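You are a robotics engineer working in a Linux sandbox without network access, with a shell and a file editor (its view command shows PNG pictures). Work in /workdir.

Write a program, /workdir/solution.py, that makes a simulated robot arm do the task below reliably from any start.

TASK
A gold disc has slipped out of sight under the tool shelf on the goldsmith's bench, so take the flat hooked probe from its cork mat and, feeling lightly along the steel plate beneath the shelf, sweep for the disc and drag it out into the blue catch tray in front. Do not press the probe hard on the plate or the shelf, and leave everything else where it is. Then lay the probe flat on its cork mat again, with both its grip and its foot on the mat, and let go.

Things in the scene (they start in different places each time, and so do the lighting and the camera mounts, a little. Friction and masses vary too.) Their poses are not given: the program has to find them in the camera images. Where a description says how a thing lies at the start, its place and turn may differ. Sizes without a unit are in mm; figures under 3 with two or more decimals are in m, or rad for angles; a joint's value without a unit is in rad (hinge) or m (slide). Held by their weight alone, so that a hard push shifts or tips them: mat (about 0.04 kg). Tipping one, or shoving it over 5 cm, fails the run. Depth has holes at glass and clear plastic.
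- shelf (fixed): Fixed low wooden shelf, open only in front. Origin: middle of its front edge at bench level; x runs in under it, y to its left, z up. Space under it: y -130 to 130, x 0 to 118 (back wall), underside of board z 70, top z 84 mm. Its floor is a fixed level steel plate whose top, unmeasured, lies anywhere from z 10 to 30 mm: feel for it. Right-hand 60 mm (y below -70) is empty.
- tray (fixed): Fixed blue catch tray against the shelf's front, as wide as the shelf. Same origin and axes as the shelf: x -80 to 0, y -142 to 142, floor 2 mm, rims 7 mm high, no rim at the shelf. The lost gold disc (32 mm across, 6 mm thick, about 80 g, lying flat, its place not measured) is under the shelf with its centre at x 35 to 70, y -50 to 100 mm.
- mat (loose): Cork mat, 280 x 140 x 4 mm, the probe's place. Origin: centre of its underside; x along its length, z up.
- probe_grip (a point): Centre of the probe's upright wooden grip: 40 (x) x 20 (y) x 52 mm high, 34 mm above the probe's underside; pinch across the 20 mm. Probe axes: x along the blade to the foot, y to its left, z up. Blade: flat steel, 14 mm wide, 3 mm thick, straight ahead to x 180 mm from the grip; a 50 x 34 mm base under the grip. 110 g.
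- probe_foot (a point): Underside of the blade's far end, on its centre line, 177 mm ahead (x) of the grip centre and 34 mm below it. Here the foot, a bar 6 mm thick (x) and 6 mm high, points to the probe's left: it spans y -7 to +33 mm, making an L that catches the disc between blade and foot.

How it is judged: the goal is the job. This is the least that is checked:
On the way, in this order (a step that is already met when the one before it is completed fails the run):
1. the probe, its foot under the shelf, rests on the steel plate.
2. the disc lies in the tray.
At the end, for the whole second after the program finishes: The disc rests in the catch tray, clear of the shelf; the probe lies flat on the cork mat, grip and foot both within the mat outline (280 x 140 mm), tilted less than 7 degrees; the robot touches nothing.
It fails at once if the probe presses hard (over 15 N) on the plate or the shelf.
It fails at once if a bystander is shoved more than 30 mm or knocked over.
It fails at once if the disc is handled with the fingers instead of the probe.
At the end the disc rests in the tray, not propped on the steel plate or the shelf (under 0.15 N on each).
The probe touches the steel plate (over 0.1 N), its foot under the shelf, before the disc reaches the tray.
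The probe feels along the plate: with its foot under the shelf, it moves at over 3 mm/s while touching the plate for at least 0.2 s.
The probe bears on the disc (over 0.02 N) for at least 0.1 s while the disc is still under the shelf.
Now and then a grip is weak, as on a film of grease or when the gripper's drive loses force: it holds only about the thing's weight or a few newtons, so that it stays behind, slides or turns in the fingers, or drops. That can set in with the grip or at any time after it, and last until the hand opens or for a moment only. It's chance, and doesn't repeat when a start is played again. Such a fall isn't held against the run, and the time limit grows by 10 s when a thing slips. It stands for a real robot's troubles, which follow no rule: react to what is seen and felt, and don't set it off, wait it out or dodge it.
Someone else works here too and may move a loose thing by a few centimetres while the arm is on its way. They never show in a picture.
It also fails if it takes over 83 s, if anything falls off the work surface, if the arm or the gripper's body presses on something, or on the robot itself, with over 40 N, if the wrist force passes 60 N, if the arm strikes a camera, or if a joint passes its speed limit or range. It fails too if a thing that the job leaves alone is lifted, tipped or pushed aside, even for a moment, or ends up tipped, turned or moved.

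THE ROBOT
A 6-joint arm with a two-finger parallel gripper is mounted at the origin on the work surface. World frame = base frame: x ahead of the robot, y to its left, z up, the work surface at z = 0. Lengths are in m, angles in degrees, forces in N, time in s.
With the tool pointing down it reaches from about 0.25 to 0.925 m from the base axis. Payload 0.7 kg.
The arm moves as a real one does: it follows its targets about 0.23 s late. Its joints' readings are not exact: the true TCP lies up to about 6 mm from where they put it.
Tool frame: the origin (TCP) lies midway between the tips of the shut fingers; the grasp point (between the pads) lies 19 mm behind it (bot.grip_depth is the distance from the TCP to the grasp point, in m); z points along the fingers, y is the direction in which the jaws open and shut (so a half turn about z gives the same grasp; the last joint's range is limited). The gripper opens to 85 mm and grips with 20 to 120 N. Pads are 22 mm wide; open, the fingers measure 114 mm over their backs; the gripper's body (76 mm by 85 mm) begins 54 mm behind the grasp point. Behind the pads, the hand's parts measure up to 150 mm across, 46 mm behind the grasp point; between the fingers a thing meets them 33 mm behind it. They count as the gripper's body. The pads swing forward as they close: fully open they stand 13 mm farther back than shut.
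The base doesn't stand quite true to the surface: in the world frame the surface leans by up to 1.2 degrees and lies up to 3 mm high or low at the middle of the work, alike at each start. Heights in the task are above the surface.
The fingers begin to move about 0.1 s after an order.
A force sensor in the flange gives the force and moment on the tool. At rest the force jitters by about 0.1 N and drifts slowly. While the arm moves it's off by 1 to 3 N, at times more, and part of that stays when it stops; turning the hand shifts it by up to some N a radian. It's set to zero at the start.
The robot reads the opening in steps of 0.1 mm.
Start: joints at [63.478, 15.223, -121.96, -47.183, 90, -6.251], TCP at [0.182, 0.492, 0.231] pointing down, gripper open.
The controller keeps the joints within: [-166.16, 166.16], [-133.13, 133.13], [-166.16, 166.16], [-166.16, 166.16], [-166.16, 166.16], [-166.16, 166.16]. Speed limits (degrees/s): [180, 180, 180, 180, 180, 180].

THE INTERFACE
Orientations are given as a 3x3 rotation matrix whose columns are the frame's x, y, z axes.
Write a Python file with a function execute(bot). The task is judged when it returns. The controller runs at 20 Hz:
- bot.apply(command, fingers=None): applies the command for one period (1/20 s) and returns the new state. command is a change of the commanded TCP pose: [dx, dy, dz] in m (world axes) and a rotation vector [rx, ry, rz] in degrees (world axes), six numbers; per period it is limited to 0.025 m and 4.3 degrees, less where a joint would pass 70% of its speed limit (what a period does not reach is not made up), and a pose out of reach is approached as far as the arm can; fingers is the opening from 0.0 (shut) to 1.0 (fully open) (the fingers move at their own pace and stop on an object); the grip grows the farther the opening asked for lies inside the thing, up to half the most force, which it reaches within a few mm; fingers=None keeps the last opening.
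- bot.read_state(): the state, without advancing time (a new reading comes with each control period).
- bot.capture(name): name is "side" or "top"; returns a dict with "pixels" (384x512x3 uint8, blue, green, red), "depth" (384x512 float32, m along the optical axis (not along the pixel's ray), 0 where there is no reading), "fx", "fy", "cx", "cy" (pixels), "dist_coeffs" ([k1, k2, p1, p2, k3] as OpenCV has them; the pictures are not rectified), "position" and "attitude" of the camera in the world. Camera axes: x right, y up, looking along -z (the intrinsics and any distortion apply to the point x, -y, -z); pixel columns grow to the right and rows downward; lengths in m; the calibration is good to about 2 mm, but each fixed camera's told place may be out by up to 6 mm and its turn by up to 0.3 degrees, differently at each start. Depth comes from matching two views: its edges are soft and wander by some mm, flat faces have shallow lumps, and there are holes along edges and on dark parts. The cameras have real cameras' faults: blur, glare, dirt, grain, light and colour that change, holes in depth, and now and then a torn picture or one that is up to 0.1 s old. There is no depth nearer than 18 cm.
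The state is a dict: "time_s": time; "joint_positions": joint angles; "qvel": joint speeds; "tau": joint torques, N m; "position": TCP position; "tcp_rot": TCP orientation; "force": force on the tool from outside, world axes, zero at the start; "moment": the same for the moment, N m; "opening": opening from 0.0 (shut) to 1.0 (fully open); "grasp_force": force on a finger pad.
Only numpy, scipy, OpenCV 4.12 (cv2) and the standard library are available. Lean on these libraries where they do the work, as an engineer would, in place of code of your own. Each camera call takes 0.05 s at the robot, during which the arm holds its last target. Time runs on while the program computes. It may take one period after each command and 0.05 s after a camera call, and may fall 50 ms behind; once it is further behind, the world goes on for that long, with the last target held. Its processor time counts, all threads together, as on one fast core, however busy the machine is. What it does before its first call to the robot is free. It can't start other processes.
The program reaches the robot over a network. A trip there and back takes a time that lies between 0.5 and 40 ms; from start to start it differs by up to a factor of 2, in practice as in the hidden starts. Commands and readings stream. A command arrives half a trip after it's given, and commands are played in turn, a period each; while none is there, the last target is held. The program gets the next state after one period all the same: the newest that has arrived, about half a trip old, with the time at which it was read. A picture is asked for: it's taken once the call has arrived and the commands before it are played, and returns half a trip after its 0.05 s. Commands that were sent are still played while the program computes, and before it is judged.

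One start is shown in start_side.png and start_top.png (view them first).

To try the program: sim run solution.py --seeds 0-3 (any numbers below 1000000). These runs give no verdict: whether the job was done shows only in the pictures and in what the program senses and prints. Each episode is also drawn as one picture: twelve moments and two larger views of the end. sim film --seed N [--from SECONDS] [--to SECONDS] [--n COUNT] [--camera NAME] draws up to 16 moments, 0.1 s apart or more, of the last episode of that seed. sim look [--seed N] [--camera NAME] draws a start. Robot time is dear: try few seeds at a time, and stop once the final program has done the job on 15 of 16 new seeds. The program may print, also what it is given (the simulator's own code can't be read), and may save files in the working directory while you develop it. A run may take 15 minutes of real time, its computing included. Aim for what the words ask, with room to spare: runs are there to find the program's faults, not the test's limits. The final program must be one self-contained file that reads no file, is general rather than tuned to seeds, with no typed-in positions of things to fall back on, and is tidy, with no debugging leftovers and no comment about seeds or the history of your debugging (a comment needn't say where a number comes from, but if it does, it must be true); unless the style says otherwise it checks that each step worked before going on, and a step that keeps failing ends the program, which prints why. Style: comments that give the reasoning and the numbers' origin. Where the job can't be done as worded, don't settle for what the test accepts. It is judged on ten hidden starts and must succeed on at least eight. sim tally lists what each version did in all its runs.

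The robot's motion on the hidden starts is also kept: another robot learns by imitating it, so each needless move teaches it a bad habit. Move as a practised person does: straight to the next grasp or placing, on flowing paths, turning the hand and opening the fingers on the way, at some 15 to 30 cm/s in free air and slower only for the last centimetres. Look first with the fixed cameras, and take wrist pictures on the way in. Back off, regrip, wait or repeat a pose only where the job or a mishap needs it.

View /workdir/start_side.png

View /workdir/start_top.png

```bash
cd /workdir; ls -la; sim --help; sim run --help; sim look --help; sim film --help; nproc; python3 -c "import matplotlib"
```

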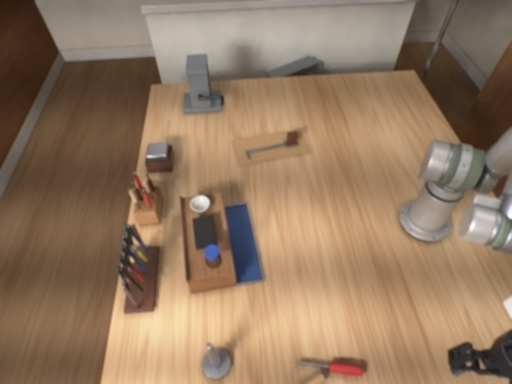

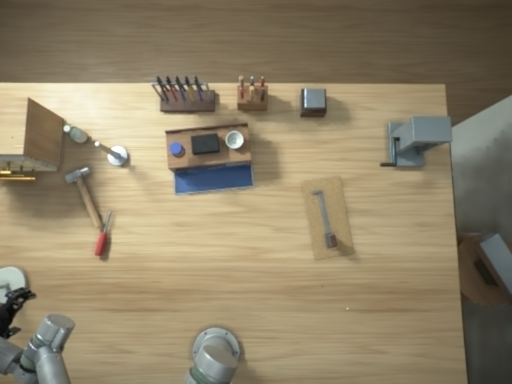

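```text
total 396
drwxr-xr-x  3 agent agent   4096 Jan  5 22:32 .
drwxr-xr-x 23 root  root    4096 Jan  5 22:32 ..
drwxr-xr-x  2 agent agent   4096 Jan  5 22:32 pics
-rw-r--r--  1 agent agent 202671 Jan  1  1970 start_side.png
-rw-r--r--  1 agent agent 187285 Jan  1  1970 start_top.png
usage: sim [-h] {run,look,film,tally} ...

positional arguments:
  {run,look,film,tally}

options:
  -h, --help            show this help message and exit
usage: sim run [-h] [--seeds SEEDS] [--film] program

positional arguments:
  program

options:
  -h, --help     show this help message and exit
  --seeds SEEDS
  --film
usage: sim look [-h] [--seed SEED] [--camera CAMERA]

options:
  -h, --help       show this help message and exit
  --seed SEED
  --camera CAMERA
usage: sim film [-h] [--seed SEED] [--from START] [--to STOP] [--n N]
                [--camera CAMERA]

options:
  -h, --help       show this help message and exit
  --seed SEED
  --from START
  --to STOP
  --n N
  --camera CAMERA
4
Traceback (most recent call last):
  File "<string>", line 1, in <module>
    import matplotlib
ModuleNotFoundError: No module named 'matplotlib'
```

```bash
cd /workdir; mkdir -p data; cat > grab.py <<'E'
import numpy as np, pickle, time
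def execute(bot):
    s=bot.read_state()
    d={'state':s,'gd':bot.grip_depth,'top':[],'side':[]}
    for i in range(5):
        for n in('top','side'): d[n].append(bot.capture(n))
    k='%08d'%(int(abs(d['top'][0]['position'][0])*1e9)%10**8)
    pickle.dump(d,open('data/%s.pkl'%k,'wb'))
    print(k)
    print(s,bot.grip_depth)
    for n in('top','side'): print({a:b for a,b in d[n][0].items() if a not in('pixels','depth')})
E
sim run grab.py --seeds 0-7; ls data pics
```

```text
seed 0: ran (1.81 s)
  peaks (forces smoothed over 0.04 s; joint_speed as a share of its limit): {'wrist_N': 0.01, 'joint_speed': 0.0}
  printed:
    67830148
    {'time_s': 0.0, 'joint_positions': array([  63.47729001,   15.25191075, -121.98594147,  -47.16178881,
             89.99986042,   -6.25193641]), 'qvel': array([ 0.01272131, -0.00733057, -0.02533542, -0.02481773, -0.04967049,
           -0.01358653]), 'tau': array([ 1.86918094e-01, -1.63992640e+01,  1.14922237e+01, -2.54392933e+00,
            1.09971514e-02,  4.72927671e-03]), 'position': array([0.18175998, 0.49219423, 0.2307991 ]), 'tcp_rot': array([[ 3.46456801e-01,  9.38065742e-01, -5.90643988e-04],
           [ 9.38064999e-01, -3.46457275e-01, -1.18892893e-03],
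           [-1.31992641e-03, -1.42149938e-04, -9.99999119e-01]]), 'force': array([0., 0., 0.]), 'moment': array([-7.46959113e-05, -1.05099534e-03,  6.35758009e-04]), 'grasp_force': 0.0, 'opening': 0.9998360655737705} 0.0187
    {'fx': 340.576, 'fy': 340.576, 'cx': 255.5, 'cy': 191.5, 'dist_coeffs': array([-0.05,  0.06,  0.  ,  0.  ,  0.  ]), 'position': array([ 0.36783015, -0.10776824,  1.18093471]), 'attitude': array([[-0.00739191,  0.98871977, -0.14959468],
           [-0.99980345, -0.00455536,  0.0192954 ],
           [ 0.01839629,  0.14970791,  0.98855911]])}
    {'fx': 351.8186666666667, 'fy': 351.8186666666667, 'cx': 255.5, 'cy': 191.5, 'dist_coeffs': array([-0.05,  0.06,  0.  ,  0.  ,  0.  ]), 'position': array([0.60008366, 0.60253611, 0.92346534]), 'attitude': array([[-0.99710658, -0.05396897,  0.05353336],
           [ 0.07575634, -0.76367784,  0.64113738],
           [ 0.00628072,  0.64333779,  0.76555669]])}
seed 1: ran (1.82 s)
  peaks (forces smoothed over 0.04 s; joint_speed as a share of its limit): {'wrist_N': 0.01, 'joint_speed': 0.0}
  printed:
    50180751
    {'time_s': 0.0, 'joint_positions': array([  63.47773639,   15.25231984, -121.98656399,  -47.16223313,
             89.99998652,   -6.2507557 ]), 'qvel': array([-0.01374778,  0.0113283 , -0.01969002, -0.01048043,  0.02398474,
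            0.01981139]), 'tau': array([ 1.89440642e-01, -1.64145178e+01,  1.14979810e+01, -2.54220181e+00,
            2.38514939e-02,  1.09088291e-02]), 'position': array([0.18175412, 0.49219265, 0.23079232]), 'tcp_rot': array([[ 3.46468817e-01,  9.38061300e-01, -5.97181033e-04],
           [ 9.38060547e-01, -3.46469301e-01, -1.19712208e-03],
           [-1.32987879e-03, -1.45426494e-04, -9.99999105e-01]]), 'force': array([0., 0., 0.]), 'moment': array([0.01218163, 0.00812062, 0.00459017]), 'grasp_force': 0.0, 'opening': 0.9998360655737705} 0.0187
    {'fx': 340.576, 'fy': 340.576, 'cx': 255.5, 'cy': 191.5, 'dist_coeffs': array([-0.05,  0.06,  0.  ,  0.  ,  0.  ]), 'position': array([ 0.35018075, -0.09684882,  1.20169532]), 'attitude': array([[-0.01999576,  0.98717234, -0.15840121],
           [-0.9997202 , -0.01773908,  0.01564785],
           [ 0.01263723,  0.15866978,  0.98725083]])}
    {'fx': 351.8186666666667, 'fy': 351.8186666666667, 'cx': 255.5, 'cy': 191.5, 'dist_coeffs': array([-0.05,  0.06,  0.  ,  0.  ,  0.  ]), 'position': array([0.59955232, 0.61710219, 0.93764071]), 'attitude': array([[-0.99330046, -0.10133537,  0.0555458 ],
           [ 0.11342182, -0.76286739,  0.63652874],
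           [-0.0221288 ,  0.6385644 ,  0.76925017]])}
seed 2: ran (1.82 s)
  peaks (forces smoothed over 0.04 s; joint_speed as a share of its limit): {'wrist_N': 0.01, 'joint_speed': 0.0}
  printed:
    61574439
    {'time_s': 0.0, 'joint_positions': array([  63.47833722,   15.25233512, -121.9862769 ,  -47.16183044,
             89.99950087,   -6.25039758]), 'qvel': array([-0.018521  , -0.01256962,  0.03733626,  0.00492284,  0.00543803,
           -0.04173143]), 'tau': array([ 1.86959883e-01, -1.64247716e+01,  1.14917691e+01, -2.54416123e+00,
            1.20526653e-02, -8.30300623e-03]), 'position': array([0.18175096, 0.49219448, 0.23079302]), 'tcp_rot': array([[ 3.46464842e-01,  9.38062772e-01, -5.90604251e-04],
           [ 9.38062011e-01, -3.46465318e-01, -1.20295724e-03],
           [-1.33307330e-03, -1.37241020e-04, -9.99999102e-01]]), 'force': array([0., 0., 0.]), 'moment': array([-0.000187  ,  0.00176973,  0.00133454]), 'grasp_force': 0.0, 'opening': 0.9998360655737705} 0.0187
    {'fx': 340.576, 'fy': 340.576, 'cx': 255.5, 'cy': 191.5, 'dist_coeffs': array([-0.05,  0.06,  0.  ,  0.  ,  0.  ]), 'position': array([ 0.36157444, -0.07980713,  1.20680098]), 'attitude': array([[ 0.01422944,  0.98798671, -0.15388239],
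           [-0.99894408,  0.02076999,  0.04097975],
           [ 0.04368358,  0.15313679,  0.98723901]])}
    {'fx': 351.8186666666667, 'fy': 351.8186666666667, 'cx': 255.5, 'cy': 191.5, 'dist_coeffs': array([-0.05,  0.06,  0.  ,  0.  ,  0.  ]), 'position': array([0.59567691, 0.62139357, 0.9593031 ]), 'attitude': array([[-0.99809732, -0.0514055 ,  0.03404725],
           [ 0.06130028, -0.76788264,  0.63765079],
           [-0.00663447,  0.63852465,  0.76957278]])}
seed 3: ran (1.82 s)
  peaks (forces smoothed over 0.04 s; joint_speed as a share of its limit): {'wrist_N': 0.01, 'joint_speed': 0.0}
  printed:
    74596654
    {'time_s': 0.0, 'joint_positions': array([  63.47790428,   15.2522548 , -121.98672274,  -47.16188116,
             90.0005873 ,   -6.25099091]), 'qvel': array([-0.02482455,  0.02370541,  0.01718453,  0.01254217, -0.02531639,
           -0.03274276]), 'tau': array([ 1.77223874e-01, -1.64419990e+01,  1.14891484e+01, -2.53111072e+00,
            1.75419134e-02, -1.59189424e-03]), 'position': array([0.18174949, 0.49219187, 0.23079078]), 'tcp_rot': array([[ 3.46462214e-01,  9.38063730e-01, -6.10033170e-04],
           [ 9.38062977e-01, -3.46462715e-01, -1.19940152e-03],
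           [-1.33646882e-03, -1.56702224e-04, -9.99999095e-01]]), 'force': array([0., 0., 0.]), 'moment': array([-0.00958992,  0.00150205,  0.00731064]), 'grasp_force': 0.0, 'opening': 0.9998360655737705} 0.0187
    {'fx': 340.576, 'fy': 340.576, 'cx': 255.5, 'cy': 191.5, 'dist_coeffs': array([-0.05,  0.06,  0.  ,  0.  ,  0.  ]), 'position': array([ 0.37459665, -0.09658723,  1.20807915]), 'attitude': array([[ 0.02327084,  0.99203972, -0.12375646],
           [-0.99968607,  0.02424072,  0.00633681],
           [ 0.00928631,  0.12357015,  0.99229239]])}
    {'fx': 351.8186666666667, 'fy': 351.8186666666667, 'cx': 255.5, 'cy': 191.5, 'dist_coeffs': array([-0.05,  0.06,  0.  ,  0.  ,  0.  ]), 'position': array([0.57962716, 0.62639755, 0.92362486]), 'attitude': array([[-0.99713149, -0.05847133,  0.04806132],
           [ 0.07562817, -0.74428961,  0.66356112],
           [-0.00302776,  0.66529248,  0.74657669]])}
seed 4: ran (1.81 s)
  peaks (forces smoothed over 0.04 s; joint_speed as a share of its limit): {'wrist_N': 0.01, 'joint_speed': 0.0}
  printed:
    51212816
    {'time_s': 0.0, 'joint_positions': array([  63.47784159,   15.25233863, -121.98640295,  -47.16152324,
             90.00007964,   -6.25102134]), 'qvel': array([-0.01060251,  0.01364476,  0.00210842, -0.02597281, -0.03542136,
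           -0.0044816 ]), 'tau': array([ 1.84931218e-01, -1.64337972e+01,  1.14890963e+01, -2.53954822e+00,
            1.64958211e-03, -6.28928912e-03]), 'position': array([0.18175229, 0.49219192, 0.23079121]), 'tcp_rot': array([[ 3.46462740e-01,  9.38063541e-01, -6.03057010e-04],
           [ 9.38062778e-01, -3.46463233e-01, -1.20526213e-03],
           [-1.33954954e-03, -1.48126914e-04, -9.99999092e-01]]), 'force': array([0., 0., 0.]), 'moment': array([ 0.00170118, -0.00318177,  0.01488912]), 'grasp_force': 0.0, 'opening': 0.9998360655737705} 0.0187
    {'fx': 340.576, 'fy': 340.576, 'cx': 255.5, 'cy': 191.5, 'dist_coeffs': array([-0.05,  0.06,  0.  ,  0.  ,  0.  ]), 'position': array([ 0.35121282, -0.10989365,  1.20530822]), 'attitude': array([[ 1.19418915e-02,  9.86969196e-01, -1.60465561e-01],
           [-9.99925022e-01,  1.22219544e-02,  7.58395624e-04],
           [ 2.70971589e-03,  1.60444473e-01,  9.87041148e-01]])}
    {'fx': 351.8186666666667, 'fy': 351.8186666666667, 'cx': 255.5, 'cy': 191.5, 'dist_coeffs': array([-0.05,  0.06,  0.  ,  0.  ,  0.  ]), 'position': array([0.6150839 , 0.59020491, 0.95273859]), 'attitude': array([[-0.99009888, -0.11086555,  0.08609899],
           [ 0.14032076, -0.76517826,  0.62834092],
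           [-0.00378029,  0.63420112,  0.77315888]])}
seed 5: ran (1.82 s)
  peaks (forces smoothed over 0.04 s; joint_speed as a share of its limit): {'wrist_N': 0.01, 'joint_speed': 0.0}
  printed:
    60195761
    {'time_s': 0.0, 'joint_positions': array([  63.47793791,   15.25186531, -121.98651902,  -47.16256189,
             90.00016443,   -6.25158222]), 'qvel': array([ 0.00398168,  0.04497706, -0.00566518, -0.04305049, -0.00595804,
           -0.01418835]), 'tau': array([ 1.86081839e-01, -1.64551171e+01,  1.14774451e+01, -2.53418671e+00,
           -1.47251894e-03,  5.49192186e-03]), 'position': array([0.18175259, 0.4921952 , 0.23079773]), 'tcp_rot': array([[ 3.46451995e-01,  9.38067515e-01, -5.93500083e-04],
           [ 9.38066781e-01, -3.46452472e-01, -1.18280310e-03],
           [-1.31516873e-03, -1.46958221e-04, -9.99999124e-01]]), 'force': array([0., 0., 0.]), 'moment': array([-0.01432915, -0.00503972, -0.00122248]), 'grasp_force': 0.0, 'opening': 0.9998360655737705} 0.0187
    {'fx': 340.576, 'fy': 340.576, 'cx': 255.5, 'cy': 191.5, 'dist_coeffs': array([-0.05,  0.06,  0.  ,  0.  ,  0.  ]), 'position': array([ 0.36019576, -0.08515505,  1.19263028]), 'attitude': array([[-0.01628759,  0.98927299, -0.14516768],
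           [-0.99931178, -0.0112668 ,  0.03534148],
           [ 0.03332679,  0.1456434 ,  0.98877567]])}
    {'fx': 351.8186666666667, 'fy': 351.8186666666667, 'cx': 255.5, 'cy': 191.5, 'dist_coeffs': array([-0.05,  0.06,  0.  ,  0.  ,  0.  ]), 'position': array([0.58254033, 0.613881  , 0.94302345]), 'attitude': array([[-0.99463663, -0.09297192,  0.04532334],
           [ 0.10014886, -0.75617189,  0.64666396],
           [-0.02584935,  0.64773474,  0.76142729]])}
seed 6: ran (1.81 s)
  peaks (forces smoothed over 0.04 s; joint_speed as a share of its limit): {'wrist_N': 0.01, 'joint_speed': 0.0}
  printed:
    87343747
    {'time_s': 0.0, 'joint_positions': array([  63.47724991,   15.25179199, -121.98653514,  -47.16207267,
             89.99935252,   -6.25047463]), 'qvel': array([-0.0271113 ,  0.03758176,  0.0158155 , -0.02899504, -0.03001739,
           -0.00162602]), 'tau': array([ 1.81314019e-01, -1.64350250e+01,  1.14909994e+01, -2.52864711e+00,
            2.31853888e-02,  5.27785706e-03]), 'position': array([0.18176037, 0.49218991, 0.23079686]), 'tcp_rot': array([[ 3.46481387e-01,  9.38056665e-01, -5.84202231e-04],
           [ 9.38055912e-01, -3.46481854e-01, -1.19587064e-03],
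           [-1.32420990e-03, -1.33667438e-04, -9.99999114e-01]]), 'force': array([0., 0., 0.]), 'moment': array([ 0.00177232, -0.00958929,  0.00661217]), 'grasp_force': 0.0, 'opening': 0.9998360655737705} 0.0187
    {'fx': 340.576, 'fy': 340.576, 'cx': 255.5, 'cy': 191.5, 'dist_coeffs': array([-0.05,  0.06,  0.  ,  0.  ,  0.  ]), 'position': array([ 0.38734375, -0.11110778,  1.19565628]), 'attitude': array([[ 0.01259118,  0.99095996, -0.13356579],
           [-0.99972508,  0.01511816,  0.01792208],
           [ 0.01977933,  0.13330341,  0.99087788]])}
    {'fx': 351.8186666666667, 'fy': 351.8186666666667, 'cx': 255.5, 'cy': 191.5, 'dist_coeffs': array([-0.05,  0.06,  0.  ,  0.  ,  0.  ]), 'position': array([0.60014477, 0.60331809, 0.93671643]), 'attitude': array([[-0.99518918, -0.07055231,  0.06797697],
           [ 0.09781417, -0.75486777,  0.64854225],
           [ 0.00555747,  0.65207134,  0.75813725]])}
seed 7: ran (1.81 s)
  peaks (forces smoothed over 0.04 s; joint_speed as a share of its limit): {'wrist_N': 0.01, 'joint_speed': 0.0}
  printed:
    47086163
    {'time_s': 0.0, 'joint_positions': array([  63.47741348,   15.25235385, -121.98663025,  -47.16273331,
             90.00008323,   -6.25143767]), 'qvel': array([-0.02168251,  0.0060268 ,  0.01501806, -0.00544029,  0.01398363,
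           -0.03571182]), 'tau': array([ 1.84629168e-01, -1.64219098e+01,  1.14815709e+01, -2.51755349e+00,
            3.13938676e-03, -1.61009028e-02]), 'position': array([0.18175716, 0.49219298, 0.23079301]), 'tcp_rot': array([[ 3.46462943e-01,  9.38063470e-01, -5.95581367e-04],
           [ 9.38062727e-01, -3.46463424e-01, -1.19011990e-03],
           [-1.32275517e-03, -1.46360236e-04, -9.99999114e-01]]), 'force': array([0., 0., 0.]), 'moment': array([ 0.01130026, -0.00393879, -0.01043358]), 'grasp_force': 0.0, 'opening': 0.9998360655737705} 0.0187
    {'fx': 340.576, 'fy': 340.576, 'cx': 255.5, 'cy': 191.5, 'dist_coeffs': array([-0.05,  0.06,  0.  ,  0.  ,  0.  ]), 'position': array([ 0.34708616, -0.10653992,  1.18584855]), 'attitude': array([[ 2.96417542e-02,  9.86346398e-01, -1.61994286e-01],
           [-9.99551082e-01,  2.99563619e-02, -5.00621690e-04],
           [ 4.35897307e-03,  1.61936404e-01,  9.86791569e-01]])}
    {'fx': 351.8186666666667, 'fy': 351.8186666666667, 'cx': 255.5, 'cy': 191.5, 'dist_coeffs': array([-0.05,  0.06,  0.  ,  0.  ,  0.  ]), 'position': array([0.58150287, 0.59861523, 0.94384195]), 'attitude': array([[-0.99301274, -0.1065784 ,  0.05066305],
           [ 0.11498797, -0.7774023 ,  0.61840394],
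           [-0.02652293,  0.61990864,  0.78422562]])}
8 run
data:
47086163.pkl
50180751.pkl
51212816.pkl
60195761.pkl
61574439.pkl
67830148.pkl
74596654.pkl
87343747.pkl

pics:
```

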